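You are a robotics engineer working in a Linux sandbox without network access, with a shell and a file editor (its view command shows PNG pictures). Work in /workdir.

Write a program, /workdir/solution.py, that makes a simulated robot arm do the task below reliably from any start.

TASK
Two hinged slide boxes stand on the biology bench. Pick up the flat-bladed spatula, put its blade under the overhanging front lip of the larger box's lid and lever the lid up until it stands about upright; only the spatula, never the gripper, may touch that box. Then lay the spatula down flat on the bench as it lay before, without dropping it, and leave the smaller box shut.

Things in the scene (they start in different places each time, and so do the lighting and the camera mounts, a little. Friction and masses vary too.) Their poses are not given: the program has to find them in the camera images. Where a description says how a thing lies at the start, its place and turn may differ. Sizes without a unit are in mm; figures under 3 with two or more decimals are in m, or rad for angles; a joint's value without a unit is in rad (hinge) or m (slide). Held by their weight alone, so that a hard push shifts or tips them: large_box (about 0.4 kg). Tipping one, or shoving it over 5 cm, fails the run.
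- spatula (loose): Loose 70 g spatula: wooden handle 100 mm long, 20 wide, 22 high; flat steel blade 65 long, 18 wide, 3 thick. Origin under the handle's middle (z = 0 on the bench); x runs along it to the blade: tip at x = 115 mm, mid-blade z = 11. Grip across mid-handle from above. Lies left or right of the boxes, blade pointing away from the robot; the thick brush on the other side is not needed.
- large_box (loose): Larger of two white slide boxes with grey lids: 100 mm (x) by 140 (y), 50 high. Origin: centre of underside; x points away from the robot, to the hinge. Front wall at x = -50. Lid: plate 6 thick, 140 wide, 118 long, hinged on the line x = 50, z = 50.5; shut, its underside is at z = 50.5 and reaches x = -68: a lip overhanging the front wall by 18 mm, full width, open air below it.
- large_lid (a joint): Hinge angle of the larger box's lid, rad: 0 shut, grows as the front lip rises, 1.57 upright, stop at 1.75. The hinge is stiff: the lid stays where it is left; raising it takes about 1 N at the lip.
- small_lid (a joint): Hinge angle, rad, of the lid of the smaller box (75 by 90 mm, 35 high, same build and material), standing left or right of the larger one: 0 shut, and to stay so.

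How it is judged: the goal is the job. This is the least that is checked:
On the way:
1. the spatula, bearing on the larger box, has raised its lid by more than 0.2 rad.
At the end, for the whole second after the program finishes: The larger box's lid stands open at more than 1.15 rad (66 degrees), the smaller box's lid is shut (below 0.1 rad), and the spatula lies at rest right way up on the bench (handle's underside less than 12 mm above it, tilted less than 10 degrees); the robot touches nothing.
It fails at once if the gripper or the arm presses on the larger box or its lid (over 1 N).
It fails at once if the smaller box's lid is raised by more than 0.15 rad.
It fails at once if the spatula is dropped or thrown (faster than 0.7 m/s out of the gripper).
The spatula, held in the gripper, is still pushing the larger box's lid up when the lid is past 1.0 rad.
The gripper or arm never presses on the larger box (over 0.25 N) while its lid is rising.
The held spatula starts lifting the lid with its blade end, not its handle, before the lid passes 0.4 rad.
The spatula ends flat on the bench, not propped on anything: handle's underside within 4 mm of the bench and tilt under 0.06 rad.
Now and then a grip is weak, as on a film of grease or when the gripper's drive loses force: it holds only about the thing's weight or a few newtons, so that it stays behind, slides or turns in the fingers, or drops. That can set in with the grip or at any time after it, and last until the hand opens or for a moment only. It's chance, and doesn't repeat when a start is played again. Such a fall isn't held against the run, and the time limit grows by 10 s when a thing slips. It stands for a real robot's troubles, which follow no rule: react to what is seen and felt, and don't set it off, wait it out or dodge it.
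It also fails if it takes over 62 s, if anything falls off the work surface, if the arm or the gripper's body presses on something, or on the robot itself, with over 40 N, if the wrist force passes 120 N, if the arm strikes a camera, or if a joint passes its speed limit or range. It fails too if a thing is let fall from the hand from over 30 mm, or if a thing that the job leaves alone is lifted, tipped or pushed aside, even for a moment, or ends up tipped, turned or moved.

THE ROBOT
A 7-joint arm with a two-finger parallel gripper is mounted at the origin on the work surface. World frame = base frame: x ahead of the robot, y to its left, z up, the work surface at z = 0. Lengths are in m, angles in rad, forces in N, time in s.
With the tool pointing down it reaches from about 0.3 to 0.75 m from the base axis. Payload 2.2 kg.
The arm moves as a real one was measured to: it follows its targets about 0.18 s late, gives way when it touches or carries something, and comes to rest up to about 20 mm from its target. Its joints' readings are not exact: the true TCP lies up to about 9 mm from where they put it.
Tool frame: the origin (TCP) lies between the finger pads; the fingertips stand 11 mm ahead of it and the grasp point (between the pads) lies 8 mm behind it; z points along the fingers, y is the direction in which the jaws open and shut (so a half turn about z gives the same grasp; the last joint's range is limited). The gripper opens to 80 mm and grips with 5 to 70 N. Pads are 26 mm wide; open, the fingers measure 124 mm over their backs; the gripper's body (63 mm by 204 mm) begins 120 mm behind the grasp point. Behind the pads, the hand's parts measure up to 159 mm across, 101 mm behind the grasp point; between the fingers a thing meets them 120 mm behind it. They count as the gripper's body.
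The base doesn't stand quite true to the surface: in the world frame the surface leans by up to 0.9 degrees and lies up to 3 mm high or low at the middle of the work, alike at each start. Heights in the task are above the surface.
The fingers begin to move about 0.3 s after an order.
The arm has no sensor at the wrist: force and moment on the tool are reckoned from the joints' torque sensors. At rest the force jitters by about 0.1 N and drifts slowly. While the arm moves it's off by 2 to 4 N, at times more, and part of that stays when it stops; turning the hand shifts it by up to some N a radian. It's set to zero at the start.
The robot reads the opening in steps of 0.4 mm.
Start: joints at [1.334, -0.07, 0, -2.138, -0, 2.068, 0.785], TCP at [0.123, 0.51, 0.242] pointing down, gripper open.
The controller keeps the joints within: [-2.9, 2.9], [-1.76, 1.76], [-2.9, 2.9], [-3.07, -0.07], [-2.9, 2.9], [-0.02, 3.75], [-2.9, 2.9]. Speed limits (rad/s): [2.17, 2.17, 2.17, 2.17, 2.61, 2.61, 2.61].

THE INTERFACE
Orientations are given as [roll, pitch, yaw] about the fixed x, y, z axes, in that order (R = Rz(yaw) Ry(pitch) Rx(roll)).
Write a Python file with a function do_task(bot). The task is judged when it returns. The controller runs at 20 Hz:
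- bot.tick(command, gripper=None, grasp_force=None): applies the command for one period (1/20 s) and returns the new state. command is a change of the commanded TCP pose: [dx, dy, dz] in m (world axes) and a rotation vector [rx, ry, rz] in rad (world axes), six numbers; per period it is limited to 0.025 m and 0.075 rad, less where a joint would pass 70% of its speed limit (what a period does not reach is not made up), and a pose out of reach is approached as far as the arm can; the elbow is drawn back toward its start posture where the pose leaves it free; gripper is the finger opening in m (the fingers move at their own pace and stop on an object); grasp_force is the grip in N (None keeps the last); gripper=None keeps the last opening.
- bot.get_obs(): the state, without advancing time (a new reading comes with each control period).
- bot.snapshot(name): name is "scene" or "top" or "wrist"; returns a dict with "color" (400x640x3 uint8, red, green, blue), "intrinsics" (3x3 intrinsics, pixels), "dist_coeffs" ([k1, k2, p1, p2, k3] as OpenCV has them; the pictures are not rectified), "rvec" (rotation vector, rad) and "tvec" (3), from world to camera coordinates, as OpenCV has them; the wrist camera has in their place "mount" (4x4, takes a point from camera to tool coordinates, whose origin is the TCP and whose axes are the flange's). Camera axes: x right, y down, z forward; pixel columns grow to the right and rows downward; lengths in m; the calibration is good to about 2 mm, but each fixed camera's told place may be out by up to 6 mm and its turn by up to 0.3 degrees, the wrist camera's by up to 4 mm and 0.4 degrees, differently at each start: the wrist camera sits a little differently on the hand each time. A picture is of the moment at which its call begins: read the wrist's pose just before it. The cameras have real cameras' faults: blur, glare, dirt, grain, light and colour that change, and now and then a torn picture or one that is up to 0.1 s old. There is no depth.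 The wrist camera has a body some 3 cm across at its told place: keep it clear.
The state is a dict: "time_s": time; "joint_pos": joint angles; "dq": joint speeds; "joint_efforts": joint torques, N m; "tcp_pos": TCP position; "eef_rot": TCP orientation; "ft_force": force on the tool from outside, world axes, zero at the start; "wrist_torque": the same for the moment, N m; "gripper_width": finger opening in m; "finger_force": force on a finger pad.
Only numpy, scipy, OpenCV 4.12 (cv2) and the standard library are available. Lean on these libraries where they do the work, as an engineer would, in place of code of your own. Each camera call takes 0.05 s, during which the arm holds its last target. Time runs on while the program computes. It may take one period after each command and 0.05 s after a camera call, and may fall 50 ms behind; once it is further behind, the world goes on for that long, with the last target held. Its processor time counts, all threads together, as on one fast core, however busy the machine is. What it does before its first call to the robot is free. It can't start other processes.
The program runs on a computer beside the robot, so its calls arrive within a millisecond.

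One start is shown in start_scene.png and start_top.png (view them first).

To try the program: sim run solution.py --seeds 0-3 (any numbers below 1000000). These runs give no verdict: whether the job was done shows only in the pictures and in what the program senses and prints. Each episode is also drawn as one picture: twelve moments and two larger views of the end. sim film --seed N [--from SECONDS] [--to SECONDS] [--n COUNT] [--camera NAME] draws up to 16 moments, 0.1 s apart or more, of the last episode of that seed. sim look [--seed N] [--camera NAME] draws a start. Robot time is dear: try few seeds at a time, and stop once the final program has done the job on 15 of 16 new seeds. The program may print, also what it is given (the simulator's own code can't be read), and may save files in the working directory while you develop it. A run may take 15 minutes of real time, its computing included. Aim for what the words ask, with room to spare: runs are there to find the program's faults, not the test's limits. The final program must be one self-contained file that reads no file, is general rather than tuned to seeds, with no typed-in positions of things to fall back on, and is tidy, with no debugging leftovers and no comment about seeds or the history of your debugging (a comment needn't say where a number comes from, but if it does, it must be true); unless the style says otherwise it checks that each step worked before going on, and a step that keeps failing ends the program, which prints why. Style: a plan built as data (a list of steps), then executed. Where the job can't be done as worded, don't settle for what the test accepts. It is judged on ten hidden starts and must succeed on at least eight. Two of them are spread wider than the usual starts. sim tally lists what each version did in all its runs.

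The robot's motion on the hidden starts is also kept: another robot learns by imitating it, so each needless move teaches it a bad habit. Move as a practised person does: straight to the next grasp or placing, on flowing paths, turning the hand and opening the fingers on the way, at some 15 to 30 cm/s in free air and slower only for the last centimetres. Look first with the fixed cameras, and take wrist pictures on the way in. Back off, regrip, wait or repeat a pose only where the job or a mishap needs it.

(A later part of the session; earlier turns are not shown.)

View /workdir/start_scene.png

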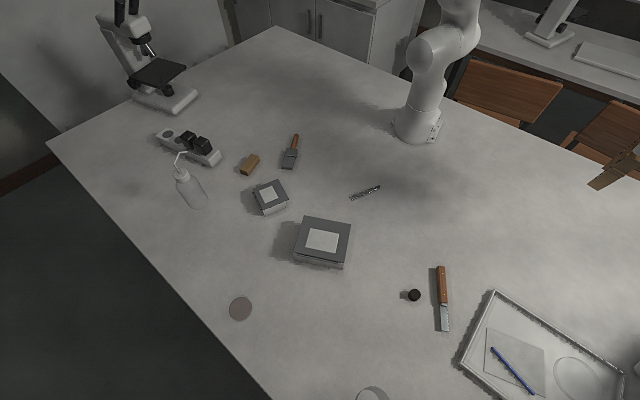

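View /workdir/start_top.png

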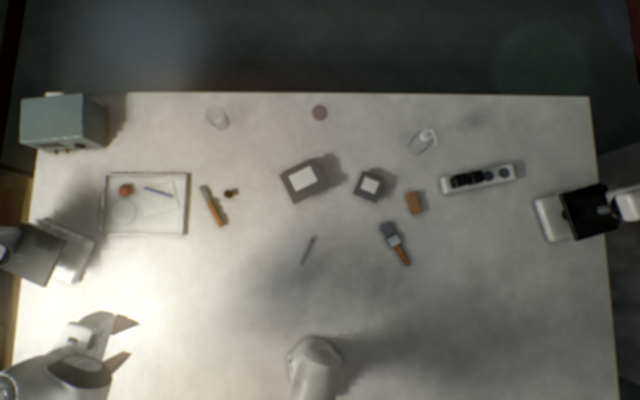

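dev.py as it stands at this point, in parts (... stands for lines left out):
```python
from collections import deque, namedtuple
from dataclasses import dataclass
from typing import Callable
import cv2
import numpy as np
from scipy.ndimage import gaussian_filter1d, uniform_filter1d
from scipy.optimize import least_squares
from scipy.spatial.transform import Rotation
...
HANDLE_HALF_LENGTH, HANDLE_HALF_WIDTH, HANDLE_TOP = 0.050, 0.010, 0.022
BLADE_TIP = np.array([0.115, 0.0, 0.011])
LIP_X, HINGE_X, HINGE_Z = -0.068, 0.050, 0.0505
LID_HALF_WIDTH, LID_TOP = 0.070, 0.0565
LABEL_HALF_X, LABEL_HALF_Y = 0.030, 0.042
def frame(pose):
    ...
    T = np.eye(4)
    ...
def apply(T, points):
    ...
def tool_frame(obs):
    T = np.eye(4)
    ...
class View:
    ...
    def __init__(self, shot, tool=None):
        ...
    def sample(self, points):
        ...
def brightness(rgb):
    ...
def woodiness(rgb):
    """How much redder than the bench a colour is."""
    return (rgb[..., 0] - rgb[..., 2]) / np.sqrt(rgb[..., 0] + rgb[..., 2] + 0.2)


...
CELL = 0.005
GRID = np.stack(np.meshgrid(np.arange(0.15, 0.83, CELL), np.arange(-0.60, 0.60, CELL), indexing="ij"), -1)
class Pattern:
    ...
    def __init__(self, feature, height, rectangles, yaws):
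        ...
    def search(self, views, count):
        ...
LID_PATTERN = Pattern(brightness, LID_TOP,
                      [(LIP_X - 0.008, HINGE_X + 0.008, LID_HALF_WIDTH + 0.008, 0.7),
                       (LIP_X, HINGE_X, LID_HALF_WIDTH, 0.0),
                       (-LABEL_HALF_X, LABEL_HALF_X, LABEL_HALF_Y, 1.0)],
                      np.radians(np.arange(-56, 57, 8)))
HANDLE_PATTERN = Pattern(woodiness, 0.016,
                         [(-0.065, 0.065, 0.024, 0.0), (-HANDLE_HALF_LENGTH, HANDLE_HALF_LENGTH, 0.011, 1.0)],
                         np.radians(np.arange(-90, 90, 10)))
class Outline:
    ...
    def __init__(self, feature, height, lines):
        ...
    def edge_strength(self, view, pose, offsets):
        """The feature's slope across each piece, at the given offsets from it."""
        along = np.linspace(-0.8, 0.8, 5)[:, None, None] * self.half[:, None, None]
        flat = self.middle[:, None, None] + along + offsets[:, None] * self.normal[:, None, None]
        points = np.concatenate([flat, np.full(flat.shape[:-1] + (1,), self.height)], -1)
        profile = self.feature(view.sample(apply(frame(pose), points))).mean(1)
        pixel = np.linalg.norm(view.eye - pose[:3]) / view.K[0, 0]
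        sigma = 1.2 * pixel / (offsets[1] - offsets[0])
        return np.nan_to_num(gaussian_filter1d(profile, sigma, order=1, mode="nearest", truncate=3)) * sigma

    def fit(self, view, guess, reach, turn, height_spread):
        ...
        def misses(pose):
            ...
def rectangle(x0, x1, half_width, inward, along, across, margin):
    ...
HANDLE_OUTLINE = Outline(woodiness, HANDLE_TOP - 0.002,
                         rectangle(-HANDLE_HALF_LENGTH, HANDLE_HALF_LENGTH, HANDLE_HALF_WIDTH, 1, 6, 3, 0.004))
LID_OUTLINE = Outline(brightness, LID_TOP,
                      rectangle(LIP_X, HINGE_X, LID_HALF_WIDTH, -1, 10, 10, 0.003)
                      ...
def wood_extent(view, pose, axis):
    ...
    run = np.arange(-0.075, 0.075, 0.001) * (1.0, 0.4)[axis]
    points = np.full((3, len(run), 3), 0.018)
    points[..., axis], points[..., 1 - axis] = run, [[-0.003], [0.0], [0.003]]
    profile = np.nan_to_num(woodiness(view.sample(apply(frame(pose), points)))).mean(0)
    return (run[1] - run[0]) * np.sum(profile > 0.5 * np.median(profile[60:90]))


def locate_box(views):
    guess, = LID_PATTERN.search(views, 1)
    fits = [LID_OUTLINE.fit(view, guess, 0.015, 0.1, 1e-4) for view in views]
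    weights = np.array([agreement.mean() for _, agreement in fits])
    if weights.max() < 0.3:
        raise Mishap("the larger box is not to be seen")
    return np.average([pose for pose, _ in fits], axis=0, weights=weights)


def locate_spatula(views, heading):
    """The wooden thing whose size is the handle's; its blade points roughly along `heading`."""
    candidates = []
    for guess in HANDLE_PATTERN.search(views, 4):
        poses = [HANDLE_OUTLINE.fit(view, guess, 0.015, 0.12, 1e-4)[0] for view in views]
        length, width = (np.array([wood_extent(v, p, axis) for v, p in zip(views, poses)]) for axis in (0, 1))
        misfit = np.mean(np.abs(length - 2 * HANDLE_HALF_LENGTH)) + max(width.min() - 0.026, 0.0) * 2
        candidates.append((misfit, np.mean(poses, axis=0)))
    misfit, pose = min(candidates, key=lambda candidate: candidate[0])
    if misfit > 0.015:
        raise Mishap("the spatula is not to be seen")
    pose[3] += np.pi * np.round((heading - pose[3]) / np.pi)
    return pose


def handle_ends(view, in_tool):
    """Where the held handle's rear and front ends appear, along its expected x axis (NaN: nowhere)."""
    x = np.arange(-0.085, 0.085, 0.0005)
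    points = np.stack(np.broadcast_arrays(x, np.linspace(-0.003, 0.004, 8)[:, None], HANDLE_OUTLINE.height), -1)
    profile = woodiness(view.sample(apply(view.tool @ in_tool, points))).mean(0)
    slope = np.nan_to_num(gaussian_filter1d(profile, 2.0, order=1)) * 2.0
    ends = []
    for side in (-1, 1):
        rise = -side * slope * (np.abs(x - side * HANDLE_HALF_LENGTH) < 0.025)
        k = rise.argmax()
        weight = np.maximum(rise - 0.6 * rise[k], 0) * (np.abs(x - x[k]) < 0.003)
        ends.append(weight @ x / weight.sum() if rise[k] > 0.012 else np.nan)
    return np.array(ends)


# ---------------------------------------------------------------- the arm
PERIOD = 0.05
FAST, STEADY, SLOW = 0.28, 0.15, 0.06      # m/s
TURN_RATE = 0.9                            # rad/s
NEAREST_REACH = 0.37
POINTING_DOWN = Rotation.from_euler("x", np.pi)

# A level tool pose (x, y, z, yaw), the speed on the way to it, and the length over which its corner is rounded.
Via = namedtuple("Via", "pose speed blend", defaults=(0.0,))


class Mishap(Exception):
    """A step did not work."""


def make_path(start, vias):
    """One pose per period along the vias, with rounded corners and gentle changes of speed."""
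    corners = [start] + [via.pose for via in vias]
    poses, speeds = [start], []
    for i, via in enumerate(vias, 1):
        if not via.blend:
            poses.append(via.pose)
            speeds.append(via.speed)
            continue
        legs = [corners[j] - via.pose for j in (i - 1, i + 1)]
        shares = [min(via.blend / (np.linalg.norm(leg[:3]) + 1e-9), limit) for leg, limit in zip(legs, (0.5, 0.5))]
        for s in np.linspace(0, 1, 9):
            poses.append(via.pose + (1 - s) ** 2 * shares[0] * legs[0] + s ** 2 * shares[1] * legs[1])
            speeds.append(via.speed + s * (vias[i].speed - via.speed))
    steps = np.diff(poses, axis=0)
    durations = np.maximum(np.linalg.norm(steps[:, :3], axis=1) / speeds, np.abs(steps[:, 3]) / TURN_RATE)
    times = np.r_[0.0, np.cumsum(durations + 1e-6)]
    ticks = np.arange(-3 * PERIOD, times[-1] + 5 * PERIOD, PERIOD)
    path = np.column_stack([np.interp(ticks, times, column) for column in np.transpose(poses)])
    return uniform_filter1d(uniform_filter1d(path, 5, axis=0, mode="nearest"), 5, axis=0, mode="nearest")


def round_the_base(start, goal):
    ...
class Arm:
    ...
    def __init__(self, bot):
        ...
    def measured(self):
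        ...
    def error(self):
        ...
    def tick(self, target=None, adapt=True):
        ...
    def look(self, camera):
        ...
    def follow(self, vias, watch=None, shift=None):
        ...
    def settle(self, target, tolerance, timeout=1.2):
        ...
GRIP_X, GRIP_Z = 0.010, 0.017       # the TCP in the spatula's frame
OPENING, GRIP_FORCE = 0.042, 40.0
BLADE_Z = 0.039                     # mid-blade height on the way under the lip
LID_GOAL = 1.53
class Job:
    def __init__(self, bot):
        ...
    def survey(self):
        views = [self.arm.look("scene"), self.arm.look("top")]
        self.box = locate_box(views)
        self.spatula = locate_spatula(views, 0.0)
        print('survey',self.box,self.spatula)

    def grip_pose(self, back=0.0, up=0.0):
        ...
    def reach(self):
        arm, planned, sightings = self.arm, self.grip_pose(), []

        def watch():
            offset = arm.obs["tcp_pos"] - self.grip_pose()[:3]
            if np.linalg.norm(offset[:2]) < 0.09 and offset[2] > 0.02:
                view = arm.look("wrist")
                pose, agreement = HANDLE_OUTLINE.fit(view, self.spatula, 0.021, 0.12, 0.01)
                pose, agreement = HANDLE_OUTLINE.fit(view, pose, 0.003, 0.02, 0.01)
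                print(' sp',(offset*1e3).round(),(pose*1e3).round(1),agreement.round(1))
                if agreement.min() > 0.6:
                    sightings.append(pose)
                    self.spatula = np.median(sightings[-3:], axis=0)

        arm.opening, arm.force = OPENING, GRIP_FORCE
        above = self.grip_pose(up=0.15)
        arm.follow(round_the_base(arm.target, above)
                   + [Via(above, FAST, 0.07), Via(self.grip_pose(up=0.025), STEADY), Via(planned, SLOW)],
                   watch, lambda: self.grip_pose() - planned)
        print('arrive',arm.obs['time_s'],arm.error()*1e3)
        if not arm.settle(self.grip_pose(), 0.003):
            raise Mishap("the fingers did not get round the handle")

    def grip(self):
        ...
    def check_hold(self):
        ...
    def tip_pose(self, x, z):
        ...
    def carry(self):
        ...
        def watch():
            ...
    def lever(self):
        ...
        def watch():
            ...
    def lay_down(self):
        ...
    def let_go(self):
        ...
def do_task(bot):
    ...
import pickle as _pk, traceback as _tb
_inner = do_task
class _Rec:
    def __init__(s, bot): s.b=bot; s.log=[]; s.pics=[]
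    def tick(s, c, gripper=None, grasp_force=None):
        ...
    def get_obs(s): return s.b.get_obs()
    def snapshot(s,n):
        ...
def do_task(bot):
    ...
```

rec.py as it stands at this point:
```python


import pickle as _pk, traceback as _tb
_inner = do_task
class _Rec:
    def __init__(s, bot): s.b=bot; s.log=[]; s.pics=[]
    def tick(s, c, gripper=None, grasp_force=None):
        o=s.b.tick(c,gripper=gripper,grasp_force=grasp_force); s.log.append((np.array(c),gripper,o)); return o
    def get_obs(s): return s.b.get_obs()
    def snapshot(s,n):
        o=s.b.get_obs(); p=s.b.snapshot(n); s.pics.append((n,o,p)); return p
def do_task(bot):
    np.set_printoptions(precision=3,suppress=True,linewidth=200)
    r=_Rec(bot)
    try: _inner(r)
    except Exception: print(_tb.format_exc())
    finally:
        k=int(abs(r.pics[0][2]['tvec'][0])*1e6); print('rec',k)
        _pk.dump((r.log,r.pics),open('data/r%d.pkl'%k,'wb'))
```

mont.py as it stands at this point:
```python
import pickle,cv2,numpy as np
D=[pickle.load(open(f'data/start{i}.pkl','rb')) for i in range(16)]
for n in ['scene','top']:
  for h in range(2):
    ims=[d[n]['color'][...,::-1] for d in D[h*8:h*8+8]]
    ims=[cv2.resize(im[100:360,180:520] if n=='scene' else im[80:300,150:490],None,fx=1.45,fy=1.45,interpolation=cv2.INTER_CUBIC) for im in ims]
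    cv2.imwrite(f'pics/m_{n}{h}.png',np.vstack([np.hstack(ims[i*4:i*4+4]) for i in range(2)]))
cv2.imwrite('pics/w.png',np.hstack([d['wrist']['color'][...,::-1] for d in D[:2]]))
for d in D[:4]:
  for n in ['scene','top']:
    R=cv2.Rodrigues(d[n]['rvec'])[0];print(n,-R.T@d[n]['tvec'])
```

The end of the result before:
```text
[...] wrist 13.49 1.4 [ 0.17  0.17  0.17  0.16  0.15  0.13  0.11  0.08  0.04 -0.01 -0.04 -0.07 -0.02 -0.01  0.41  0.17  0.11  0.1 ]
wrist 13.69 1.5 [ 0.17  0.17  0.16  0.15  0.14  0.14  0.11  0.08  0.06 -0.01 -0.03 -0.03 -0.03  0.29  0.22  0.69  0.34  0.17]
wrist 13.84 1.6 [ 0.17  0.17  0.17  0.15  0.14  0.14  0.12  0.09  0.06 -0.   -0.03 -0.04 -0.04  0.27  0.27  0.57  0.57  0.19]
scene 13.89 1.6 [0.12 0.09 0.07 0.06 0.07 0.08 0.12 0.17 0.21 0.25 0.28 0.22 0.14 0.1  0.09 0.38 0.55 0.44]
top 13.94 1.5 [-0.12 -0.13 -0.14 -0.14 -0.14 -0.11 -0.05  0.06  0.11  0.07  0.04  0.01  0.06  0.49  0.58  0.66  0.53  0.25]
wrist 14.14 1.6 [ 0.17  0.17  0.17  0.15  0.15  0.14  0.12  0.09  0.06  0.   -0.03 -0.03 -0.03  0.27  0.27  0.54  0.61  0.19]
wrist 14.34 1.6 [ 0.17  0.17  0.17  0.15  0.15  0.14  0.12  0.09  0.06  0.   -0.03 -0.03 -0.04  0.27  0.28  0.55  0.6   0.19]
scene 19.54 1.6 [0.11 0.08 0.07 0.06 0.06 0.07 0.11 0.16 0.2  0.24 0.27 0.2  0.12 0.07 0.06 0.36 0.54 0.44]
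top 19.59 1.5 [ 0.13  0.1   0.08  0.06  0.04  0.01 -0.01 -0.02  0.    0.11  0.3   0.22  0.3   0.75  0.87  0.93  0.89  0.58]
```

```bash
cd /workdir; cat > solution.py <<'E'
"""Lever the larger slide box's lid upright with the spatula, then lay the spatula back.

The fixed cameras find the box and the spatula; the wrist camera refines each on the way in
and watches the spatula in the fingers. The plan is a list of steps (at the end of the file).
A step that fails raises a Mishap, whose kind selects the steps that put it right.

A pose is (x, y, z, yaw) or (x, y, z, yaw, pitch, roll), in m and rad. The "hand" frame is the
tool frame turned over, so that it is level, with z up, when the fingers point down.
"""
from collections import Counter, deque, namedtuple

import cv2
import numpy as np
from scipy.ndimage import gaussian_filter1d, uniform_filter1d
from scipy.optimize import least_squares
from scipy.spatial.transform import Rotation

cv2.setNumThreads(1)

# ---------------------------------------------------------------- the things, in their own frames
HANDLE_HALF_LENGTH, HANDLE_HALF_WIDTH, HANDLE_TOP = 0.050, 0.010, 0.022
BLADE_TIP = np.array([0.115, 0.0, 0.011])
LIP_X, HINGE_X, HINGE_Z = -0.068, 0.050, 0.0505
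LID_HALF_WIDTH, LID_TOP = 0.070, 0.0565
LABEL_HALF_X, LABEL_HALF_Y = 0.030, 0.042


class Mishap(Exception):
    """A step did not work."""


class NotFound(Mishap):
    """The fixed cameras do not show the things."""


class Lost(Mishap):
    """The spatula is not in the fingers, or not where it was thought to lie."""


class Slipped(Mishap):
    """The spatula is in the fingers, but not as it should be."""


class Missed(Mishap):
    """The spatula is held well, but the blade did not do its work."""


# ---------------------------------------------------------------- frames
TURN_OVER = np.diag([1.0, -1.0, -1.0, 1.0])


def frame(pose):
    T = np.eye(4)
    T[:3, :3] = Rotation.from_euler("ZYX"[:len(pose) - 3], pose[3:]).as_matrix()
    T[:3, 3] = pose[:3]
    return T


def pose_of(T):
    return np.r_[T[:3, 3], Rotation.from_matrix(T[:3, :3]).as_euler("ZYX")]


def apply(T, points):
    return np.asarray(points) @ T[:3, :3].T + T[:3, 3]


def hand_frame(obs):
    return frame(np.r_[obs["tcp_pos"], obs["eef_rot"][::-1]]) @ TURN_OVER


def grid_points(x, y, z):
    return np.stack(np.broadcast_arrays(x, y, z), -1)


# ---------------------------------------------------------------- pictures
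class View:
    """A picture and the camera that took it; `hand` is the hand's frame for a wrist picture."""

    def __init__(self, shot, hand=None):
        self.K, self.dist, self.hand = shot["intrinsics"], shot["dist_coeffs"], hand
        if hand is None:
            self.from_world = np.eye(4)
            self.from_world[:3, :3] = cv2.Rodrigues(shot["rvec"])[0]
            self.from_world[:3, 3] = shot["tvec"]
        else:
            self.from_world = np.linalg.inv(hand @ TURN_OVER @ shot["mount"])
        self.eye = np.linalg.inv(self.from_world)[:3, 3]
        self.color = shot["color"].astype(np.float32)
        self.bench = np.median(self.color[::8, ::8].reshape(-1, 3), axis=0) + 1.0

    def sample(self, points):
        """The colour at world points, in units of the bench's colour; NaN outside the picture."""
        cam = apply(self.from_world, points.reshape(-1, points.shape[-2], 3))
        xy = cam[..., :2] / np.maximum(cam[..., 2:], 1e-3)
        r2 = np.minimum((xy * xy).sum(-1, keepdims=True), 4.0)
        uv = xy * (1 + r2 * (self.dist[0] + r2 * self.dist[1])) * np.diag(self.K)[:2] + self.K[:2, 2]
        rgb = cv2.remap(self.color, uv.astype(np.float32), None, cv2.INTER_LINEAR, borderValue=(np.nan,) * 3)
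        return rgb.reshape(points.shape) / self.bench


def brightness(rgb):
    return np.sqrt(rgb.mean(-1))


def woodiness(rgb):
    """How much redder than the bench a colour is."""
    return (rgb[..., 0] - rgb[..., 2]) / np.sqrt(rgb[..., 0] + rgb[..., 2] + 0.2)


# ---------------------------------------------------------------- coarse search of the bench
CELL = 0.005
BENCH_X, BENCH_Y = np.meshgrid(np.arange(0.15, 0.83, CELL), np.arange(-0.60, 0.60, CELL), indexing="ij")


class Pattern:
    """A thing's look from above, as stacked rectangles (x0, x1, half width, value), at many yaws."""

    def __init__(self, feature, height, rectangles, yaws):
        self.feature, self.height, self.yaws = feature, height, yaws
        x0, x1, half_width, _ = rectangles[0]
        self.size = 2 * int(np.hypot(max(-x0, x1), half_width) / CELL) + 3
        axis = (np.arange(4 * self.size) - 2 * self.size + 0.5) * CELL / 4
        X, Y = np.meshgrid(axis, axis, indexing="ij")
        self.templates = []
        for yaw in yaws:
            x, y = np.cos(yaw) * X + np.sin(yaw) * Y, np.cos(yaw) * Y - np.sin(yaw) * X
            look = np.full(X.shape, np.nan, np.float32)
            for x0, x1, half_width, value in rectangles:
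                look[(x > x0) & (x < x1) & (np.abs(y) < half_width)] = value
            look = np.nan_to_num(look - np.nanmean(look))
            self.templates.append(cv2.resize(look, (self.size,) * 2, interpolation=cv2.INTER_AREA))

    def search(self, views, count, allowed=True):
        """The best `count` poses of the pattern, on the allowed cells of the bench."""
        points, window = grid_points(BENCH_X, BENCH_Y, self.height), (self.size - 2,) * 2
        score = 0.0
        for view in views:
            seen = self.feature(np.nan_to_num(view.sample(points), nan=1.0)).astype(np.float32)
            variance = cv2.blur(seen * seen, window) - cv2.blur(seen, window) ** 2
            score = score + np.array([cv2.filter2D(seen, -1, t) for t in self.templates]) / np.sqrt(variance + 1e-3)
        score = np.where(allowed, score, -np.inf)
        poses = []
        for _ in range(count):
            k, i, j = np.unravel_index(score.argmax(), score.shape)
            poses.append(np.array([BENCH_X[i, j], BENCH_Y[i, j], 0.0, self.yaws[k]]))
            score[:, max(i - 8, 0):i + 9, max(j - 8, 0):j + 9] = -np.inf
        return poses


LID_PATTERN = Pattern(brightness, LID_TOP,
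                      [(LIP_X - 0.008, HINGE_X + 0.008, LID_HALF_WIDTH + 0.008, 0.7),
                       (LIP_X, HINGE_X, LID_HALF_WIDTH, 0.0),
                       (-LABEL_HALF_X, LABEL_HALF_X, LABEL_HALF_Y, 1.0)],
                      np.radians(np.arange(-64, 65, 8)))
HANDLE_PATTERN = Pattern(woodiness, 0.016,
                         [(-0.065, 0.065, 0.024, 0.0), (-HANDLE_HALF_LENGTH, HANDLE_HALF_LENGTH, 0.011, 1.0)],
                         np.radians(np.arange(-90, 90, 10)))


# ---------------------------------------------------------------- edge fitting
class Outline:
    """A thing's level edges, cut into pieces. A line is (start, end, way the feature rises, pieces)."""

    STEP = 0.0005

    def __init__(self, feature, height, lines):
        self.feature, self.height = feature, height
        pieces = []
        for i, (start, end, rise, count) in enumerate(lines):
            half = np.subtract(end, start) / count / 2
            pieces += [(start + (2 * k + 1) * half, half, rise, i) for k in range(count)]
        self.middle, self.half, self.normal, self.line = map(np.array, zip(*pieces))
        lever = self.middle[:, 0] * self.normal[:, 1] - self.middle[:, 1] * self.normal[:, 0]
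        self.response = np.column_stack([self.normal, lever])

    def world(self, pose, flat):
        return apply(frame(pose), grid_points(flat[..., 0], flat[..., 1], self.height))

    def slopes(self, view, pose, offsets):
        """The feature's slope across each piece, at the given offsets from it."""
        along = np.linspace(-0.8, 0.8, 5)[:, None, None] * self.half[:, None, None]
        flat = self.middle[:, None, None] + along + offsets[:, None] * self.normal[:, None, None]
        profile = self.feature(view.sample(self.world(pose, flat))).mean(1)
        sigma = 1.2 * np.linalg.norm(view.eye - pose[:3]) / view.K[0, 0] / self.STEP
        return np.nan_to_num(gaussian_filter1d(profile, sigma, order=1, mode="nearest", truncate=3)) * sigma

    def fit(self, view, guess, reach, turn, height_spread):
        """Fit the pose within reach and turn of a guess. Also gives, per line, the share that agrees."""
        span = int((reach + 0.012) / self.STEP)
        offsets = np.arange(-span, span + 1) * self.STEP
        slope = self.slopes(view, guess, offsets)
        rows = np.arange(len(slope))

        # All pieces vote on a shift and a turn; each then takes its nearest peak.
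        shifts = np.arange(-reach, reach + 1e-6, 0.0015)
        trials = np.stack(np.meshgrid(shifts, shifts, np.linspace(-turn, turn, 9)), -1).reshape(-1, 3)
        columns = np.clip(np.rint(trials @ self.response.T / self.STEP).astype(int) + span, 6, 2 * span - 6)
        votes = cv2.dilate(np.sqrt(np.maximum(slope, 0)), np.ones((1, 3)))
        best = votes[rows, columns].sum(1).argmax()
        near = columns[best][:, None] + np.arange(-5, 6)
        peak = near[rows, slope[rows[:, None], near].argmax(1)]
        before, top, after = (slope[rows, peak + d] for d in (-1, 0, 1))
        found = ((top > max(0.2 * np.percentile(top, 85), 0.004)) & (top >= np.maximum(before, after))
                 & (np.minimum(before, after) > 0))
        if found.sum() < 5:
            return guess, np.zeros(self.line[-1] + 1)
        offset = offsets[peak] + self.STEP * 0.5 * (after - before) / np.maximum(2 * top - before - after, 1e-9)
        rays = self.world(guess, self.middle + offset[:, None] * self.normal) - view.eye

        def misses(pose):
            hits = view.eye + rays * ((pose[2] + self.height - view.eye[2]) / rays[:, 2:])
            local = (hits - pose[:3]) @ frame(pose)[:3, :2]
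            return ((local - self.middle) * self.normal).sum(1) / self.STEP

        start = np.r_[apply(frame(guess), [*trials[best, :2], 0.0]), guess[3] + trials[best, 2]]
        spread = np.array([0.02, 0.02, height_spread, 0.2])
        pose = least_squares(lambda p: np.r_[misses(p)[found], (p - start) / spread], start,
                             loss="soft_l1", x_scale=spread, max_nfev=8).x
        agrees = found & (np.abs(misses(pose)) < 4)
        return pose, np.bincount(self.line, agrees) / np.bincount(self.line)

    def fit_from_afar(self, view, guess):
        """For a fixed camera, which tells nothing of the height."""
        return self.fit(view, guess, 0.015, 0.12, 1e-4)

    def fit_close_up(self, view, guess):
        pose, _ = self.fit(view, guess, 0.021, 0.10, 0.01)
        return self.fit(view, pose, 0.003, 0.02, 0.01)


def rectangle(x0, x1, w, inward, along, across, margin):
    """The near, left, right and far lines of a rectangle; inward is 1 if the feature is higher inside."""
    return [((x0, margin - w), (x0, w - margin), (inward, 0), across),
            ((x0 + margin, w), (x1 - margin, w), (0, -inward), along),
            ((x0 + margin, -w), (x1 - margin, -w), (0, inward), along),
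            ((x1, margin - w), (x1, w - margin), (-inward, 0), across)]


HANDLE_OUTLINE = Outline(woodiness, HANDLE_TOP - 0.002,
                         rectangle(-HANDLE_HALF_LENGTH, HANDLE_HALF_LENGTH, HANDLE_HALF_WIDTH, 1, 6, 3, 0.004))
LID_OUTLINE = Outline(brightness, LID_TOP,
                      rectangle(-LABEL_HALF_X, LABEL_HALF_X, LABEL_HALF_Y, 1, 8, 8, 0.003)
                      + rectangle(LIP_X, HINGE_X, LID_HALF_WIDTH, -1, 12, 10, 0.003)[:3])


# ---------------------------------------------------------------- what the pictures tell
def wood_extent(view, pose, axis):
    """How far the wood's colour runs along a pose's x (axis 0) or y (axis 1)."""
    run = np.linspace(-1, 1, 151) * (0.075, 0.03)[axis]
    points = np.full((3, len(run), 3), 0.018)
    points[..., axis], points[..., 1 - axis] = run, [[-0.003], [0.0], [0.003]]
    profile = np.nan_to_num(woodiness(view.sample(apply(frame(pose), points)))).mean(0)
    return (run[1] - run[0]) * np.sum(profile > 0.5 * np.median(profile[60:91]))


def locate_box(views):
    """The larger box's pose as each of the views has it, or None."""
    guess, = LID_PATTERN.search(views, 1)
    poses, agreements = zip(*(LID_OUTLINE.fit_from_afar(view, guess) for view in views))
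    return poses if np.mean(agreements) > 0.35 else None


def locate_spatula(views, heading, allowed=True):
    """The pose of the wooden thing of the handle's size, its blade roughly along `heading`; or None."""
    best, least_misfit = None, 0.015
    for guess in HANDLE_PATTERN.search(views, 4, allowed):
        poses = [HANDLE_OUTLINE.fit_from_afar(view, guess)[0] for view in views]
        length, width = (np.array([wood_extent(v, p, axis) for v, p in zip(views, poses)]) for axis in (0, 1))
        misfit = np.abs(length - 2 * HANDLE_HALF_LENGTH).mean() + 2 * max(width.min() - 0.027, 0.0)
        if misfit < least_misfit:
            best, least_misfit = np.mean(poses, axis=0), misfit
            best[3] += np.pi * np.round((heading - best[3]) / np.pi)
    return best


def edge_near(run, strength, place, reach):
    """Where an edge is strongest within reach of a place; NaN if there is no clear edge there."""
    window = np.flatnonzero(np.abs(run - place) < reach)
    k = window[strength[window].argmax()]
    if strength[k] < 0.012 or k in (window[0], window[-1]):
        return np.nan
    weight = np.maximum(strength - 0.6 * strength[k], 0) * (np.abs(run - run[k]) < 0.002)
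    return weight @ run / weight.sum()


def slope_of(profile):
    return np.nan_to_num(gaussian_filter1d(profile, 2.0, axis=0, order=1)) * 2.0


def held_handle_middle(view, in_hand):
    """The y at which the held handle's middle appears, just ahead of the fingers."""
    y = np.arange(-0.025, 0.025, 0.0005)
    points = grid_points(np.linspace(0.036, 0.044, 8)[:, None], y, HANDLE_OUTLINE.height)
    slope = slope_of(woodiness(view.sample(apply(view.hand @ in_hand, points))).mean(0))
    return np.mean([edge_near(y, -side * slope, side * HANDLE_HALF_WIDTH, 0.009) for side in (-1, 1)])


def held_handle_ends(view, in_hand, expected, reach):
    """The x at which the held handle's rear and front ends appear (NaN: not within reach of the expected)."""
    x = np.arange(-0.075, 0.075, 0.0005)
    points = grid_points(x, np.linspace(-0.001, 0.005, 8)[:, None], HANDLE_OUTLINE.height)
    rgb = view.sample(apply(view.hand @ in_hand, points)).mean(0)
    any_change = np.linalg.norm(slope_of(np.sqrt(rgb)), axis=1)     # the rear end may be over other wood
    wood_change = slope_of(woodiness(rgb))
    return np.array([edge_near(x, np.maximum(wood_change, 0.5 * any_change), expected[0], reach),
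                     edge_near(x, -wood_change, expected[1], reach)])


def lid_angle(sightings):
    """The lid angle that best explains the (view, box pose) pairs, allowing for a box pushed back a little."""
    angles = np.arange(0.0, 1.76, 0.05)
    r, y = (a.ravel() for a in np.meshgrid(np.arange(0.012, 0.116, 0.006), np.arange(0.018, 0.083, 0.004)))
    r, y = np.r_[r, r], np.r_[y, -y]
    on_label = (np.abs(y) < LABEL_HALF_Y) & (np.abs(r - HINGE_X) < LABEL_HALF_X)
    c, s = np.cos(angles)[:, None], np.sin(angles)[:, None]
    shoves = (0.0, 0.008, 0.016)
    score = np.zeros((len(shoves), len(angles)))
    for view, box in sightings:
        eye = apply(np.linalg.inv(frame(box)), view.eye)
        sees_top = (eye[0] - HINGE_X) * s + (eye[2] - HINGE_Z) * c > 0
        lift = sees_top * (LID_TOP - HINGE_Z)
        bright = (np.abs(y) > LID_HALF_WIDTH) | (sees_top & on_label)
        for i, shove in enumerate(shoves):
            points = grid_points(HINGE_X + shove - r * c + lift * s, y, HINGE_Z + r * s + lift * c)
            for j, seen in enumerate(brightness(view.sample(apply(frame(box), points)))):
                inside = np.isfinite(seen)
                if inside.mean() > 0.1 and np.ptp(seen[inside]) > 0 and 0 < bright[j, inside].mean() < 1:
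                    score[i, j] += np.corrcoef(seen[inside], bright[j, inside])[0, 1]
    return angles[score.max(0).argmax()]


# ---------------------------------------------------------------- the arm
PERIOD = 0.05
FAST, STEADY, SLOW = 0.27, 0.14, 0.05      # m/s
TURN_RATE = 0.8                            # rad/s
NEAREST_REACH = 0.37
PRESSING, BLOCKED = 8.0, 30.0              # N

# A hand pose, the speed on the way to it, and the length over which the corner at it is rounded.
Via = namedtuple("Via", "pose speed blend", defaults=(0.0,))


def make_path(start, vias):
    """One pose per period along the vias, with rounded corners and gentle changes of speed."""
    corners = [start] + [via.pose for via in vias]
    poses, speeds = [start], []
    for i, via in enumerate(vias, 1):
        if not via.blend:
            poses.append(via.pose)
            speeds.append(via.speed)
            continue
        legs = [corners[j] - via.pose for j in (i - 1, i + 1)]
        back, on = (leg * min(via.blend / (np.linalg.norm(leg[:3]) + 1e-9), 0.5) for leg in legs)
        for s in np.linspace(0, 1, 9):
            poses.append(via.pose + (1 - s) ** 2 * back + s ** 2 * on)
            speeds.append(via.speed + s * (vias[i].speed - via.speed))
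    steps = np.diff(poses, axis=0)
    durations = np.maximum(np.linalg.norm(steps[:, :3], axis=1) / speeds,
                           np.linalg.norm(steps[:, 3:], axis=1) / TURN_RATE)
    times = np.r_[0.0, np.cumsum(durations + 1e-6)]
    ticks = np.arange(-2 * PERIOD, times[-1] + 4 * PERIOD, PERIOD)
    path = np.column_stack([np.interp(ticks, times, column) for column in np.transpose(poses)])
    for size in (5, 3):
        path = uniform_filter1d(path, size, axis=0, mode="nearest")
    return path


def round_the_base(start, goal):
    """A via that keeps the way from start to goal clear of the robot's base, if one is needed."""
    line = goal - start
    share = -start[:2] @ line[:2] / max(line[:2] @ line[:2], 1e-9)
    nearest = start + share * line
    radius = np.linalg.norm(nearest[:2])
    if not 0.2 < share < 0.8 or radius > NEAREST_REACH - 0.02:
        return []
    nearest[:2] *= (NEAREST_REACH + 0.3 * (NEAREST_REACH - radius)) / radius
    return [Via(nearest, FAST, 0.2)]


class Arm:
    """Leads the hand along paths, and makes up for the arm's sag and friction."""

    MOST_SAG = np.repeat([0.03, 0.08], 3)
    MOST_SHIFT = np.repeat([0.003, 0.02], 3)

    def __init__(self, bot):
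        self.bot = bot
        self.obs = bot.get_obs()
        self.target = self.command = pose_of(hand_frame(self.obs))
        self.sent = deque([self.command] * 7, maxlen=7)
        self.sag = np.zeros(6)
        self.opening = self.grip_force = None

    def lag_behind(self, pose):
        lag = pose - pose_of(hand_frame(self.obs))
        lag[3] = (lag[3] + np.pi) % (2 * np.pi) - np.pi
        return lag

    def tick(self, target=None, adapt=True):
        if target is not None:
            self.target = target
        change = self.target + self.sag - self.command
        change[:3] *= min(1.0, 0.024 / (np.linalg.norm(change[:3]) + 1e-9))
        change[3:] *= min(1.0, 0.06 / (np.linalg.norm(change[3:]) + 1e-9))
        before, self.command = self.command, self.command + change
        turn = Rotation.from_euler("ZYX", self.command[3:]) * Rotation.from_euler("ZYX", before[3:]).inv()
        self.obs = self.bot.tick(np.r_[change[:3], turn.as_rotvec()], gripper=self.opening,
                                 grasp_force=self.grip_force)
        self.sent.append(self.command)
        if adapt and self.obs["ft_force"][2] < PRESSING:
            # What remains of the lag behind the commands of about 0.2 s ago is sag.
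            lag = self.lag_behind(np.mean(list(self.sent)[:5], axis=0))
            self.sag = np.clip(self.sag + 0.2 * (lag - self.sag), -self.MOST_SAG, self.MOST_SAG)

    def look(self, camera):
        hand = hand_frame(self.bot.get_obs()) if camera == "wrist" else None
        view = View(self.bot.snapshot(camera), hand)
        self.sent.append(self.command)
        return view

    def follow(self, vias, feel=None, watch=None, shift=None):
        """Follow the vias. feel() is called each period and watch() each third;
        shift() says how far the goal has moved since the vias were made."""
        path = make_path(self.target, vias)
        began, place, moved, count = self.obs["time_s"], -1.0, np.zeros(6), 0
        while place < len(path) - 1:
            # The time that a picture takes is made up over the next few periods.
            due = (self.obs["time_s"] - began) / PERIOD
            place = min(place + np.clip(due - place, 1.0, 4 / 3), len(path) - 1)
            if shift:
                moved = moved + np.clip(0.35 * (shift() - moved), -self.MOST_SHIFT, self.MOST_SHIFT)
            self.tick(np.array([np.interp(place, range(len(path)), column) for column in path.T]) + moved)
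            if feel:
                feel()
            count += 1
            if watch and count % 3 == 0:
                watch()

    def settle(self, target, tolerance, timeout):
        """Hold the target until the hand is within the tolerance of it; returns the distance left."""
        for _ in range(int(timeout / PERIOD)):
            self.tick(target)
            if np.abs(self.lag_behind(target)[:3]).max() < tolerance:
                break
        return np.linalg.norm(self.lag_behind(target)[:3])


# ---------------------------------------------------------------- the job
GRIP_AT = np.array([0.010, 0.0, 0.017])     # the TCP in the spatula's frame
OPENING, GRIP_FORCE = 0.042, 40.0
CARRY_HEIGHT = 0.095                        # of the spatula above the bench
BLADE_Z = 0.037                             # of the blade on its way under the lip
CLEAR_X, UNDER_X = LIP_X - 0.013, LIP_X + 0.010
LID_GOAL, LID_ENOUGH = 1.52, 1.3
# Points round the open fingers, and round the hand's body, as seen from above.
FINGER_PRINT = grid_points(np.array([[-0.015], [0.015]]), np.linspace(-0.04, 0.04, 5), 0.0).reshape(-1, 3)
BODY_PRINT = grid_points(np.array([[-0.032], [0.032]]), np.linspace(-0.102, 0.102, 15), 0.0).reshape(-1, 3)


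def raised(pose, up, back=0.0):
    """A pose moved up, and back along its heading."""
    return pose + np.r_[-back * np.cos(pose[3]), -back * np.sin(pose[3]), up, 0.0, 0.0, 0.0]


class Job:
    """What is known of the things, and the steps of the job."""

    def __init__(self, bot):
        self.arm = Arm(bot)
        self.box = self.box_in_scene = None     # the box's pose; the same as the scene camera has it
        self.spatula = None                     # where the spatula lies, or would land if it fell
        self.home = None                        # the spatula's frame as it first lay
        self.in_hand = None                     # the spatula's frame in the hand's, while it is held
        self.ends = None                        # where the handle's ends appeared when it was gripped
        self.doubts = self.feeble = 0           # pictures and periods in a row with a poor hold
        self.lid_touched = self.lid_open = False
        self.vantage = 0.0                      # extra height and reach for a second look at the box

    # ---- poses
    def grip_pose(self):
        return np.r_[apply(frame(self.spatula), GRIP_AT), self.spatula[3], 0.0, 0.0]

    def blade_pose(self, x, z, y=0.0):
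        """The hand pose that holds the spatula level, pointing at the hinge, its tip at (x, y, z) of the box."""
        spatula = frame(self.box) @ frame(np.r_[np.array([x, y, z]) - BLADE_TIP, 0.0])
        return pose_of(spatula @ np.linalg.inv(self.in_hand))

    def in_box(self, hand_pose, points):
        """Points of the hand's frame, in the box's frame."""
        return apply(np.linalg.inv(frame(self.box)) @ frame(hand_pose), points)

    def tip_in_box(self, hand_pose):
        return self.in_box(hand_pose, apply(self.in_hand, BLADE_TIP))

    def home_pose(self):
        """The hand pose that lays the spatula where it lay, drawn back if the open lid is in the hand's way."""
        pose = pose_of(self.home @ np.linalg.inv(self.in_hand))
        body = self.in_box(pose, BODY_PRINT)
        overlap = body[np.abs(body[:, 1]) < LID_HALF_WIDTH + 0.015, 0] - (HINGE_X - 0.025)
        pose[:3] -= frame(self.box)[:3, 0] * overlap.max(initial=0.0)
        return pose

    # ---- checks on the way
    def feel_way(self):
        if np.linalg.norm(self.arm.obs["ft_force"]) > BLOCKED:
            raise (Lost if self.in_hand is None else Slipped)("the hand ran into something")

    def feel_held(self):
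        if self.arm.obs["gripper_width"] < 0.010:
            self.in_hand = None
            raise Lost("the spatula is out of the fingers")
        self.spatula = np.r_[pose_of(hand_frame(self.arm.obs) @ self.in_hand)[:4]]
        self.spatula[2] = self.home[2, 3]

    def feel_firm(self):
        self.feel_held()
        self.feel_way()
        self.feeble = self.feeble + 1 if self.arm.obs["finger_force"] < 0.3 * GRIP_FORCE else 0
        if self.feeble > 5:
            raise Slipped("the fingers have lost their force")

    def watch_hold(self):
        """Take a wrist picture, and check that the handle's ends are still where they were."""
        view = self.arm.look("wrist")
        moved = np.abs(held_handle_ends(view, self.in_hand, self.ends, 0.004) - self.ends)
        steady = (moved < [0.003, 0.002]) | np.isnan(self.ends)
        self.doubts = 0 if steady.all() else self.doubts + 1
        if self.doubts >= 2:
            raise Slipped("the spatula has moved in the fingers")
        return view

    def see_lid(self):
        angle = lid_angle([(self.arm.look("wrist"), self.box), (self.arm.look("scene"), self.box_in_scene)])
        self.lid_open = angle >= LID_ENOUGH
        return angle

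    def sight_spatula(self):
        """The spatula's pose from a wrist picture, or None."""
        pose, agreement = HANDLE_OUTLINE.fit_close_up(self.arm.look("wrist"), self.spatula)
        return pose if agreement.min() >= 0.5 and agreement.mean() > 0.7 else None

    # ---- steps
    def survey(self):
        views = [self.arm.look("scene"), self.arm.look("top")]
        boxes = locate_box(views)
        self.spatula = locate_spatula(views, heading=0.0)
        if boxes is None or self.spatula is None:
            raise NotFound("the %s is not to be seen" % ("larger box" if boxes is None else "spatula"))
        self.box, self.box_in_scene = np.mean(boxes, axis=0), boxes[0]

    def search(self):
        """Rise above where the spatula should be, and look for it around there."""
        arm = self.arm
        arm.opening = OPENING
        vantage = raised(self.grip_pose(), 0.14, 0.03)
        clear = raised(arm.target, max(0.06 - arm.target[2], 0.0))
        arm.follow([Via(clear, STEADY, 0.02), Via(vantage, STEADY)])
        arm.settle(vantage, 0.005, 0.4)
        nearby = np.hypot(BENCH_X - self.spatula[0], BENCH_Y - self.spatula[1]) < 0.2
        for camera in ("wrist", "scene", "top"):
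            pose = locate_spatula([arm.look(camera)], self.spatula[3], nearby)
            if pose is not None:
                self.spatula = pose
                return
        raise Lost("the spatula is not to be seen")

    def reach(self):
        """Bring the open fingers round the handle, guided by the wrist camera."""
        arm, planned, sightings = self.arm, self.grip_pose(), []

        def watch():
            offset = arm.obs["tcp_pos"] - self.grip_pose()[:3]
            if np.linalg.norm(offset[:2]) < 0.07 and offset[2] > 0.015:
                pose = self.sight_spatula()
                if pose is not None:
                    sightings.append(pose)
                    self.spatula = np.median(sightings[-3:], axis=0)
            if offset[2] < 0.05 and not sightings:
                raise Lost("the wrist camera does not show the handle")

        fingers = self.in_box(planned, FINGER_PRINT)
        if np.any((np.abs(fingers[:, 1]) < LID_HALF_WIDTH) & (fingers[:, 0] > LIP_X) & (fingers[:, 0] < HINGE_X)):
            raise Mishap("the handle cannot be gripped without touching the box")
        arm.opening, arm.grip_force = OPENING, GRIP_FORCE
        above = raised(planned, np.clip(arm.target[2] - planned[2] - 0.02, 0.06, 0.15))
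        arm.follow(round_the_base(arm.target, above)
                   + [Via(above, FAST, 0.07), Via(raised(planned, 0.025), 0.12), Via(planned, SLOW)],
                   self.feel_way, watch, lambda: self.grip_pose() - planned)
        if arm.settle(self.grip_pose(), 0.003, 0.6) > 0.008:
            raise Lost("the fingers did not get round the handle")

    def grip(self):
        """Close the fingers, and measure how the spatula sits in them."""
        arm = self.arm
        arm.opening = 0.0
        for _ in range(int(1.2 / PERIOD)):
            arm.tick()
            if arm.obs["finger_force"] > 0.8 * GRIP_FORCE:
                break
        if not 0.012 < arm.obs["gripper_width"] < 0.028:
            raise Lost("the fingers did not close on the handle")

        view = arm.look("wrist")
        lying = pose_of(np.linalg.inv(view.hand) @ frame(self.spatula))
        lying[[1, 3, 5]] = 0.0      # the jaws centre and square it
        lying[1] = np.nan_to_num(held_handle_middle(view, frame(lying)))
        nominal = np.array([-HANDLE_HALF_LENGTH, HANDLE_HALF_LENGTH])
        rear, front = held_handle_ends(view, frame(lying), nominal, 0.008)
        lying[0] += np.nan_to_num(front - HANDLE_HALF_LENGTH)
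        self.in_hand = frame(lying)
        self.ends = held_handle_ends(view, self.in_hand, nominal, 0.008)
        self.doubts = self.feeble = 0
        fallen = self.home is not None
        if not fallen:
            self.home = view.hand @ self.in_hand
        if arm.obs["finger_force"] < 0.3 * GRIP_FORCE:
            raise Slipped("the fingers close without force")
        if fallen and not abs(front - rear - 2 * HANDLE_HALF_LENGTH) < 0.005:
            raise Slipped("the spatula was not lying flat")

    def lift_off(self):
        """The vias that take the spatula from wherever it is to carrying height, clear of the lid."""
        here = self.arm.target
        x, y, z = self.tip_in_box(here)
        height = self.home[2, 3] + GRIP_AT[2] + CARRY_HEIGHT
        vias = []
        if abs(y) < LID_HALF_WIDTH + 0.01 and CLEAR_X < x < HINGE_X + 0.03:
            here = here - np.r_[frame(self.box)[:3, 0] * (x - CLEAR_X), 0.0, 0.0, 0.0]
            vias.append(Via(raised(here, 0.004), STEADY, 0.01))
        elif here[2] < height - 0.08:
            vias.append(Via(raised(here, 0.02, 0.003), 0.1))
        return vias + [Via(raised(here, max(height - here[2], 0.0), 0.015), 0.2, 0.04)]

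    def carry(self):
        """Bring the blade in front of the lip, guided by the wrist camera."""
        arm, planned, sightings = self.arm, self.blade_pose(CLEAR_X, BLADE_Z), []

        def watch():
            view = self.watch_hold()
            offset = arm.obs["tcp_pos"] - planned[:3]
            if self.lid_touched or np.linalg.norm(offset[:2]) > 0.12:
                return
            pose, agreement = LID_OUTLINE.fit_close_up(view, self.box)
            label_front, sides = agreement[0], np.maximum(agreement[1:3], agreement[5:7])
            if label_front > 0.45 and sides.min() > 0.1 and abs(pose[2]) < 0.02:
                sightings.append(pose)
                self.box = np.median(sightings[-4:], axis=0)
            if not sightings and np.linalg.norm(offset[:2]) < 0.02 and offset[2] < 0.04:
                self.vantage += 0.025
                raise Missed("the wrist camera does not show the lid")

        vias = self.lift_off()
        x, y, _ = self.tip_in_box(vias[-1].pose)
        if self.lid_touched and x > CLEAR_X:
            vias.append(Via(self.blade_pose(CLEAR_X - 0.02, 0.11, np.clip(0.7 * y, -0.12, 0.12)), FAST, 0.04))
        # On the way in the blade is tipped up a little, which lets the camera see the lid's label.
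        over = self.blade_pose(LIP_X - 0.004 + self.vantage, 0.13 + self.vantage) - [0, 0, 0, 0, 0.2, 0]
        vias += round_the_base(vias[-1].pose, over)
        vias += [Via(over, FAST, 0.035), Via(self.blade_pose(CLEAR_X, 0.068), 0.11, 0.015), Via(planned, 0.08)]
        arm.follow(vias, self.feel_firm, watch, lambda: self.blade_pose(CLEAR_X, BLADE_Z) - planned)
        if arm.settle(self.blade_pose(CLEAR_X, BLADE_Z), 0.004, 0.8) > 0.008:
            raise Missed("the blade did not get down in front of the lip")

    def lever(self):
        """Slide the blade under the lip and lead its tip round the hinge."""
        vias = [Via(self.blade_pose(UNDER_X, BLADE_Z), SLOW), Via(self.blade_pose(UNDER_X, HINGE_Z + 0.012), SLOW)]
        for angle in np.linspace(0.25, LID_GOAL, 12):
            radius = np.interp(angle, [0.25, 0.6, LID_GOAL], [0.106, 0.101, 0.098])
            vias.append(Via(self.blade_pose(HINGE_X - radius * np.cos(angle), HINGE_Z + radius * np.sin(angle)), 0.085))
        self.lid_touched = True
        self.arm.follow(vias, self.feel_firm, self.watch_hold)
        self.arm.settle(self.arm.target, 0.004, 0.4)
        angle = self.see_lid()
        print("the lid stands at %.2f rad" % angle)
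        if not self.lid_open:
            raise Missed("the lid did not open far enough")

    def lay_down(self):
        """Take the spatula back to its place, and rest it on the bench."""
        arm, home = self.arm, self.home_pose()
        above = raised(home, CARRY_HEIGHT, 0.015)
        x, y, z = self.tip_in_box(arm.target)
        if np.linalg.norm(arm.target[:2] - home[:2]) < 0.03:
            vias = []
        elif self.lid_open and abs(y) < LID_HALF_WIDTH and z > 0.12:
            side = np.clip(0.7 * self.tip_in_box(home)[1], -0.12, 0.12)
            vias = [Via(self.blade_pose(min(x, -0.025), 0.135, side), 0.2, 0.04)]
        else:
            vias = self.lift_off()
        if vias:
            vias += round_the_base(vias[-1].pose, above) + [Via(above, FAST, 0.05)]
        if vias or arm.target[2] > home[2] + 0.03:
            vias.append(Via(raised(home, 0.02, 0.003), STEADY))
        arm.follow(vias + [Via(home, SLOW)], self.feel_held)
        arm.settle(home, 0.002, 0.4)
        self.feel_held()

    def let_go(self):
        """Open the fingers and rise; check that the spatula stays behind, flat on the bench."""
        arm = self.arm
        arm.opening, self.in_hand = OPENING, None
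        for _ in range(int(1.2 / PERIOD)):
            arm.tick(adapt=False)
            if arm.obs["gripper_width"] > 0.028:
                break
        clear = raised(arm.target, 0.075)
        arm.follow([Via(clear, STEADY)])
        arm.settle(clear, 0.005, 0.3)
        for _ in range(3):
            pose = self.sight_spatula()
            if pose is not None and abs(pose[2] - self.home[2, 3]) < 0.008:
                self.spatula = pose
                return
        raise Lost("the spatula does not lie flat where it was put")


# ---------------------------------------------------------------- the plan
PICK_UP = [Job.reach, Job.grip]
OPEN_LID = [Job.carry, Job.lever]
PUT_DOWN = [Job.lay_down, Job.let_go]
PLAN = [Job.survey] + PICK_UP + OPEN_LID + PUT_DOWN

# The steps that get the spatula well in hand again after each kind of mishap.
REMEDIES = {
    NotFound: [Job.survey] + PICK_UP,
    Lost: [Job.search] + PICK_UP,
    Slipped: PUT_DOWN + PICK_UP,
    Missed: [],
}
MOST_FAILURES = 3       # of any one step


def do_task(bot):
    job, plan, failures, given_up = Job(bot), list(PLAN), Counter(), False
    while plan:
        step = plan.pop(0)
        try:
            step(job)
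        except Mishap as mishap:
            print("%.1f s, %s: %s" % (job.arm.obs["time_s"], step.__name__, mishap))
            failures[step] += 1
            if given_up:
                break
            given_up = type(mishap) not in REMEDIES or failures[step] >= MOST_FAILURES
            if given_up:
                print("giving up: %s" % mishap)
                plan = [] if job.in_hand is None else list(PUT_DOWN)
            else:
                plan = REMEDIES[type(mishap)] + ([] if job.lid_open else OPEN_LID) + PUT_DOWN
    if not given_up:
        print("done: the lid is open and the spatula lies on the bench")
E
cat > rec.py <<'E'


import pickle as _pk, traceback as _tb
_inner = do_task
_L=[]
def _wrap(obj,name,fmt):
    f=getattr(obj,name) if not isinstance(obj,dict) else obj[name]
    def g(*a,**k):
        r=f(*a,**k); _L.append('%6.2f %s %s'%(_R[0].t,name,fmt(a,r))); return r
    if isinstance(obj,dict): obj[name]=g
    else: setattr(obj,name,g)
_R=[None]
_wrap(Outline,'fit_close_up',lambda a,r:'%s %s hand %s'%((r[0]*1e3).round(1),r[1].round(1),(a[1].hand[:3,3]*1e3).round()))
_wrap(globals(),'held_handle_ends',lambda a,r:'%s'%(r*1e3).round(1))
_wrap(globals(),'held_handle_middle',lambda a,r:'%.1f'%(r*1e3))
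_wrap(globals(),'locate_spatula',lambda a,r:r)
_wrap(globals(),'locate_box',lambda a,r:r)
_wrap(Arm,'settle',lambda a,r:'%s'%(a[0].lag_behind(a[1])*1e3).round(1))
_J=[];_ji=Job.__init__
def _init(s,b): _ji(s,b); _J.append(s)
Job.__init__=_init
class _Rec:
    def __init__(s, bot): s.b=bot; s.log=[]; s.pics=[]; s.t=0
    def tick(s, c, gripper=None, grasp_force=None):
        o=s.b.tick(c,gripper=gripper,grasp_force=grasp_force); s.t=o['time_s']; j=_J[0]
        tip=j.tip_in_box(pose_of(hand_frame(o))) if j.in_hand is not None else None
        s.log.append((np.array(c),(gripper,tip,j.arm.target),o)); return o
    def get_obs(s): return s.b.get_obs()
    def snapshot(s,n):
        o=s.b.get_obs(); p=s.b.snapshot(n); s.pics.append((n,o,p)); return p
def do_task(bot):
    np.set_printoptions(precision=3,suppress=True,linewidth=200)
    r=_R[0]=_Rec(bot)
    try: _inner(r)
    except Exception: print(_tb.format_exc())
    finally:
        r.snapshot('scene'); r.snapshot('top')
        k=int(abs(r.pics[0][2]['tvec'][0])*1e6)
        T=np.array([l[1][1] for l in r.log if l[1][1] is not None and abs(l[1][1][1])<.03 and l[1][1][2]<.052 and l[1][1][0]>-.07] or [[0,0,0]])
        print('rec',k,'box',_J[0].box,'deepest %.1f'%(T[:,0].max()*1e3),'z at lip %.1f'%(T[0,2]*1e3))
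        _pk.dump((r.log,r.pics),open('data/r%d.pkl'%k,'wb')); open('data/l%d.txt'%k,'w').write('\n'.join(_L))
E
cat > t6.py <<'E'
from solution import *
import pickle
np.set_printoptions(precision=3,suppress=True,linewidth=220)
for i in range(16):
    d=pickle.load(open(f'data/start{i}.pkl','rb'));V=[View(d[n]) for n in ['scene','top']]
    b=locate_box(V);print(i,b,locate_spatula(V,0), lid_angle([(V[0],b[0])]))
E
python3 t6.py; cat solution.py rec.py > dev.py; sim run dev.py --seeds 0-3
```

```text
0 (array([ 0.665,  0.179, -0.   ,  0.249]), array([0.676, 0.181, 0.   , 0.257])) [ 0.398 -0.185  0.     0.509] 0.0
1 (array([ 0.66 , -0.03 , -0.   ,  0.273]), array([ 0.652, -0.021, -0.   ,  0.28 ])) [ 0.523 -0.279 -0.    -0.211] 0.0
2 (array([ 0.618,  0.118, -0.   , -0.387]), array([ 0.626,  0.112, -0.   , -0.39 ])) [ 0.422 -0.21  -0.     0.203] 0.05
3 (array([ 0.563, -0.075,  0.   , -0.07 ]), array([ 0.563, -0.081,  0.   , -0.087])) [ 0.341  0.355 -0.     0.268] 0.0
4 (array([ 0.626,  0.11 ,  0.   , -0.284]), array([ 0.631,  0.113,  0.   , -0.281])) [ 0.368 -0.227 -0.     0.184] 0.0
5 (array([ 0.646, -0.131,  0.   , -0.308]), array([ 0.644, -0.128, -0.   , -0.294])) [ 0.497  0.286 -0.     0.132] 0.0
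6 (array([ 0.666, -0.007,  0.   , -0.075]), array([ 0.662, -0.009, -0.   , -0.077])) [ 0.409 -0.179 -0.    -0.651] 0.0
7 (array([ 0.57 , -0.111,  0.   , -0.378]), array([ 0.579, -0.116, -0.   , -0.373])) [ 0.424  0.36  -0.     0.032] 0.0
8 (array([ 0.656,  0.093, -0.   ,  0.01 ]), array([ 0.652,  0.089, -0.   ,  0.015])) [ 0.318  0.37  -0.     0.234] 0.0
9 (array([ 0.608, -0.025, -0.   ,  0.344]), array([ 0.618, -0.03 ,  0.   ,  0.372])) [ 0.51  -0.368 -0.    -0.159] 0.0
10 (array([ 0.624,  0.098, -0.   , -0.2  ]), array([ 0.624,  0.093, -0.   , -0.196])) [ 0.52  -0.203 -0.     0.117] 0.0
11 (array([ 0.607, -0.001,  0.   , -0.656]), array([ 0.604,  0.   , -0.   , -0.643])) [ 0.3   -0.38  -0.    -0.244] 0.0
12 (array([ 0.586, -0.064,  0.   ,  0.273]), array([ 0.584, -0.061,  0.   ,  0.284])) [ 0.472  0.252 -0.    -0.504] 0.0
13 (array([ 0.612, -0.148,  0.   , -0.182]), array([ 0.623, -0.146,  0.   , -0.177])) [ 0.489  0.272 -0.    -0.202] 0.0
14 (array([ 0.609, -0.19 ,  0.   ,  0.272]), array([ 0.608, -0.192, -0.   ,  0.282])) [ 0.5    0.383 -0.    -0.125] 0.0
15 (array([ 0.575,  0.206, -0.   , -0.122]), array([ 0.575,  0.208,  0.   , -0.13 ])) [ 0.44  -0.352 -0.     0.367] 0.0
seed 0: ran (13.85 s, 0.15 s of it while the program computed)
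  peaks (forces smoothed over 0.04 s; joint_speed as a share of its limit): {'wrist_N': 4.67, 'joint_speed': 0.33}
  printed:
    7.8 s, carry: the wrist camera does not show the lid
    8.0 s, carry: the wrist camera does not show the lid
    8.2 s, carry: the wrist camera does not show the lid
    giving up: the wrist camera does not show the lid
    rec 363701 box [ 0.671  0.18  -0.     0.253] deepest 0.0 z at lip 0.0
seed 1: ran (17.0 s, 0.15 s of it while the program computed)
  peaks (forces smoothed over 0.04 s; joint_speed as a share of its limit): {'wrist_N': 2.3, 'joint_speed': 0.37}
  printed:
    the lid stands at 1.55 rad
    done: the lid is open and the spatula lies on the bench
    rec 337331 box [ 0.659 -0.028  0.003  0.298] deepest -52.5 z at lip 40.5
seed 2: ran (17.7 s, 0.15 s of it while the program computed)
  peaks (forces smoothed over 0.04 s; joint_speed as a share of its limit): {'wrist_N': 3.85, 'joint_speed': 0.54}
  printed:
    the lid stands at 1.50 rad
    done: the lid is open and the spatula lies on the bench
    rec 382235 box [ 0.621  0.11   0.004 -0.395] deepest -54.8 z at lip 39.4
seed 3: ran (13.27 s, 0.23 s of it while the program computed)
  peaks (forces smoothed over 0.04 s; joint_speed as a share of its limit): {'wrist_N': 2.6, 'joint_speed': 0.33}
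  printed:
    6.7 s, carry: the wrist camera does not show the lid
    6.9 s, carry: the wrist camera does not show the lid
    7.1 s, carry: the wrist camera does not show the lid
    giving up: the wrist camera does not show the lid
    rec 375361 box [ 0.563 -0.078  0.    -0.078] deepest 0.0 z at lip 0.0
seed 0 drawn, picture: /workdir/pics/film_27_0.png
seed 1 drawn, picture: /workdir/pics/film_27_1.png
seed 2 drawn, picture: /workdir/pics/film_27_2.png
seed 3 drawn, picture: /workdir/pics/film_27_3.png
4 run
```

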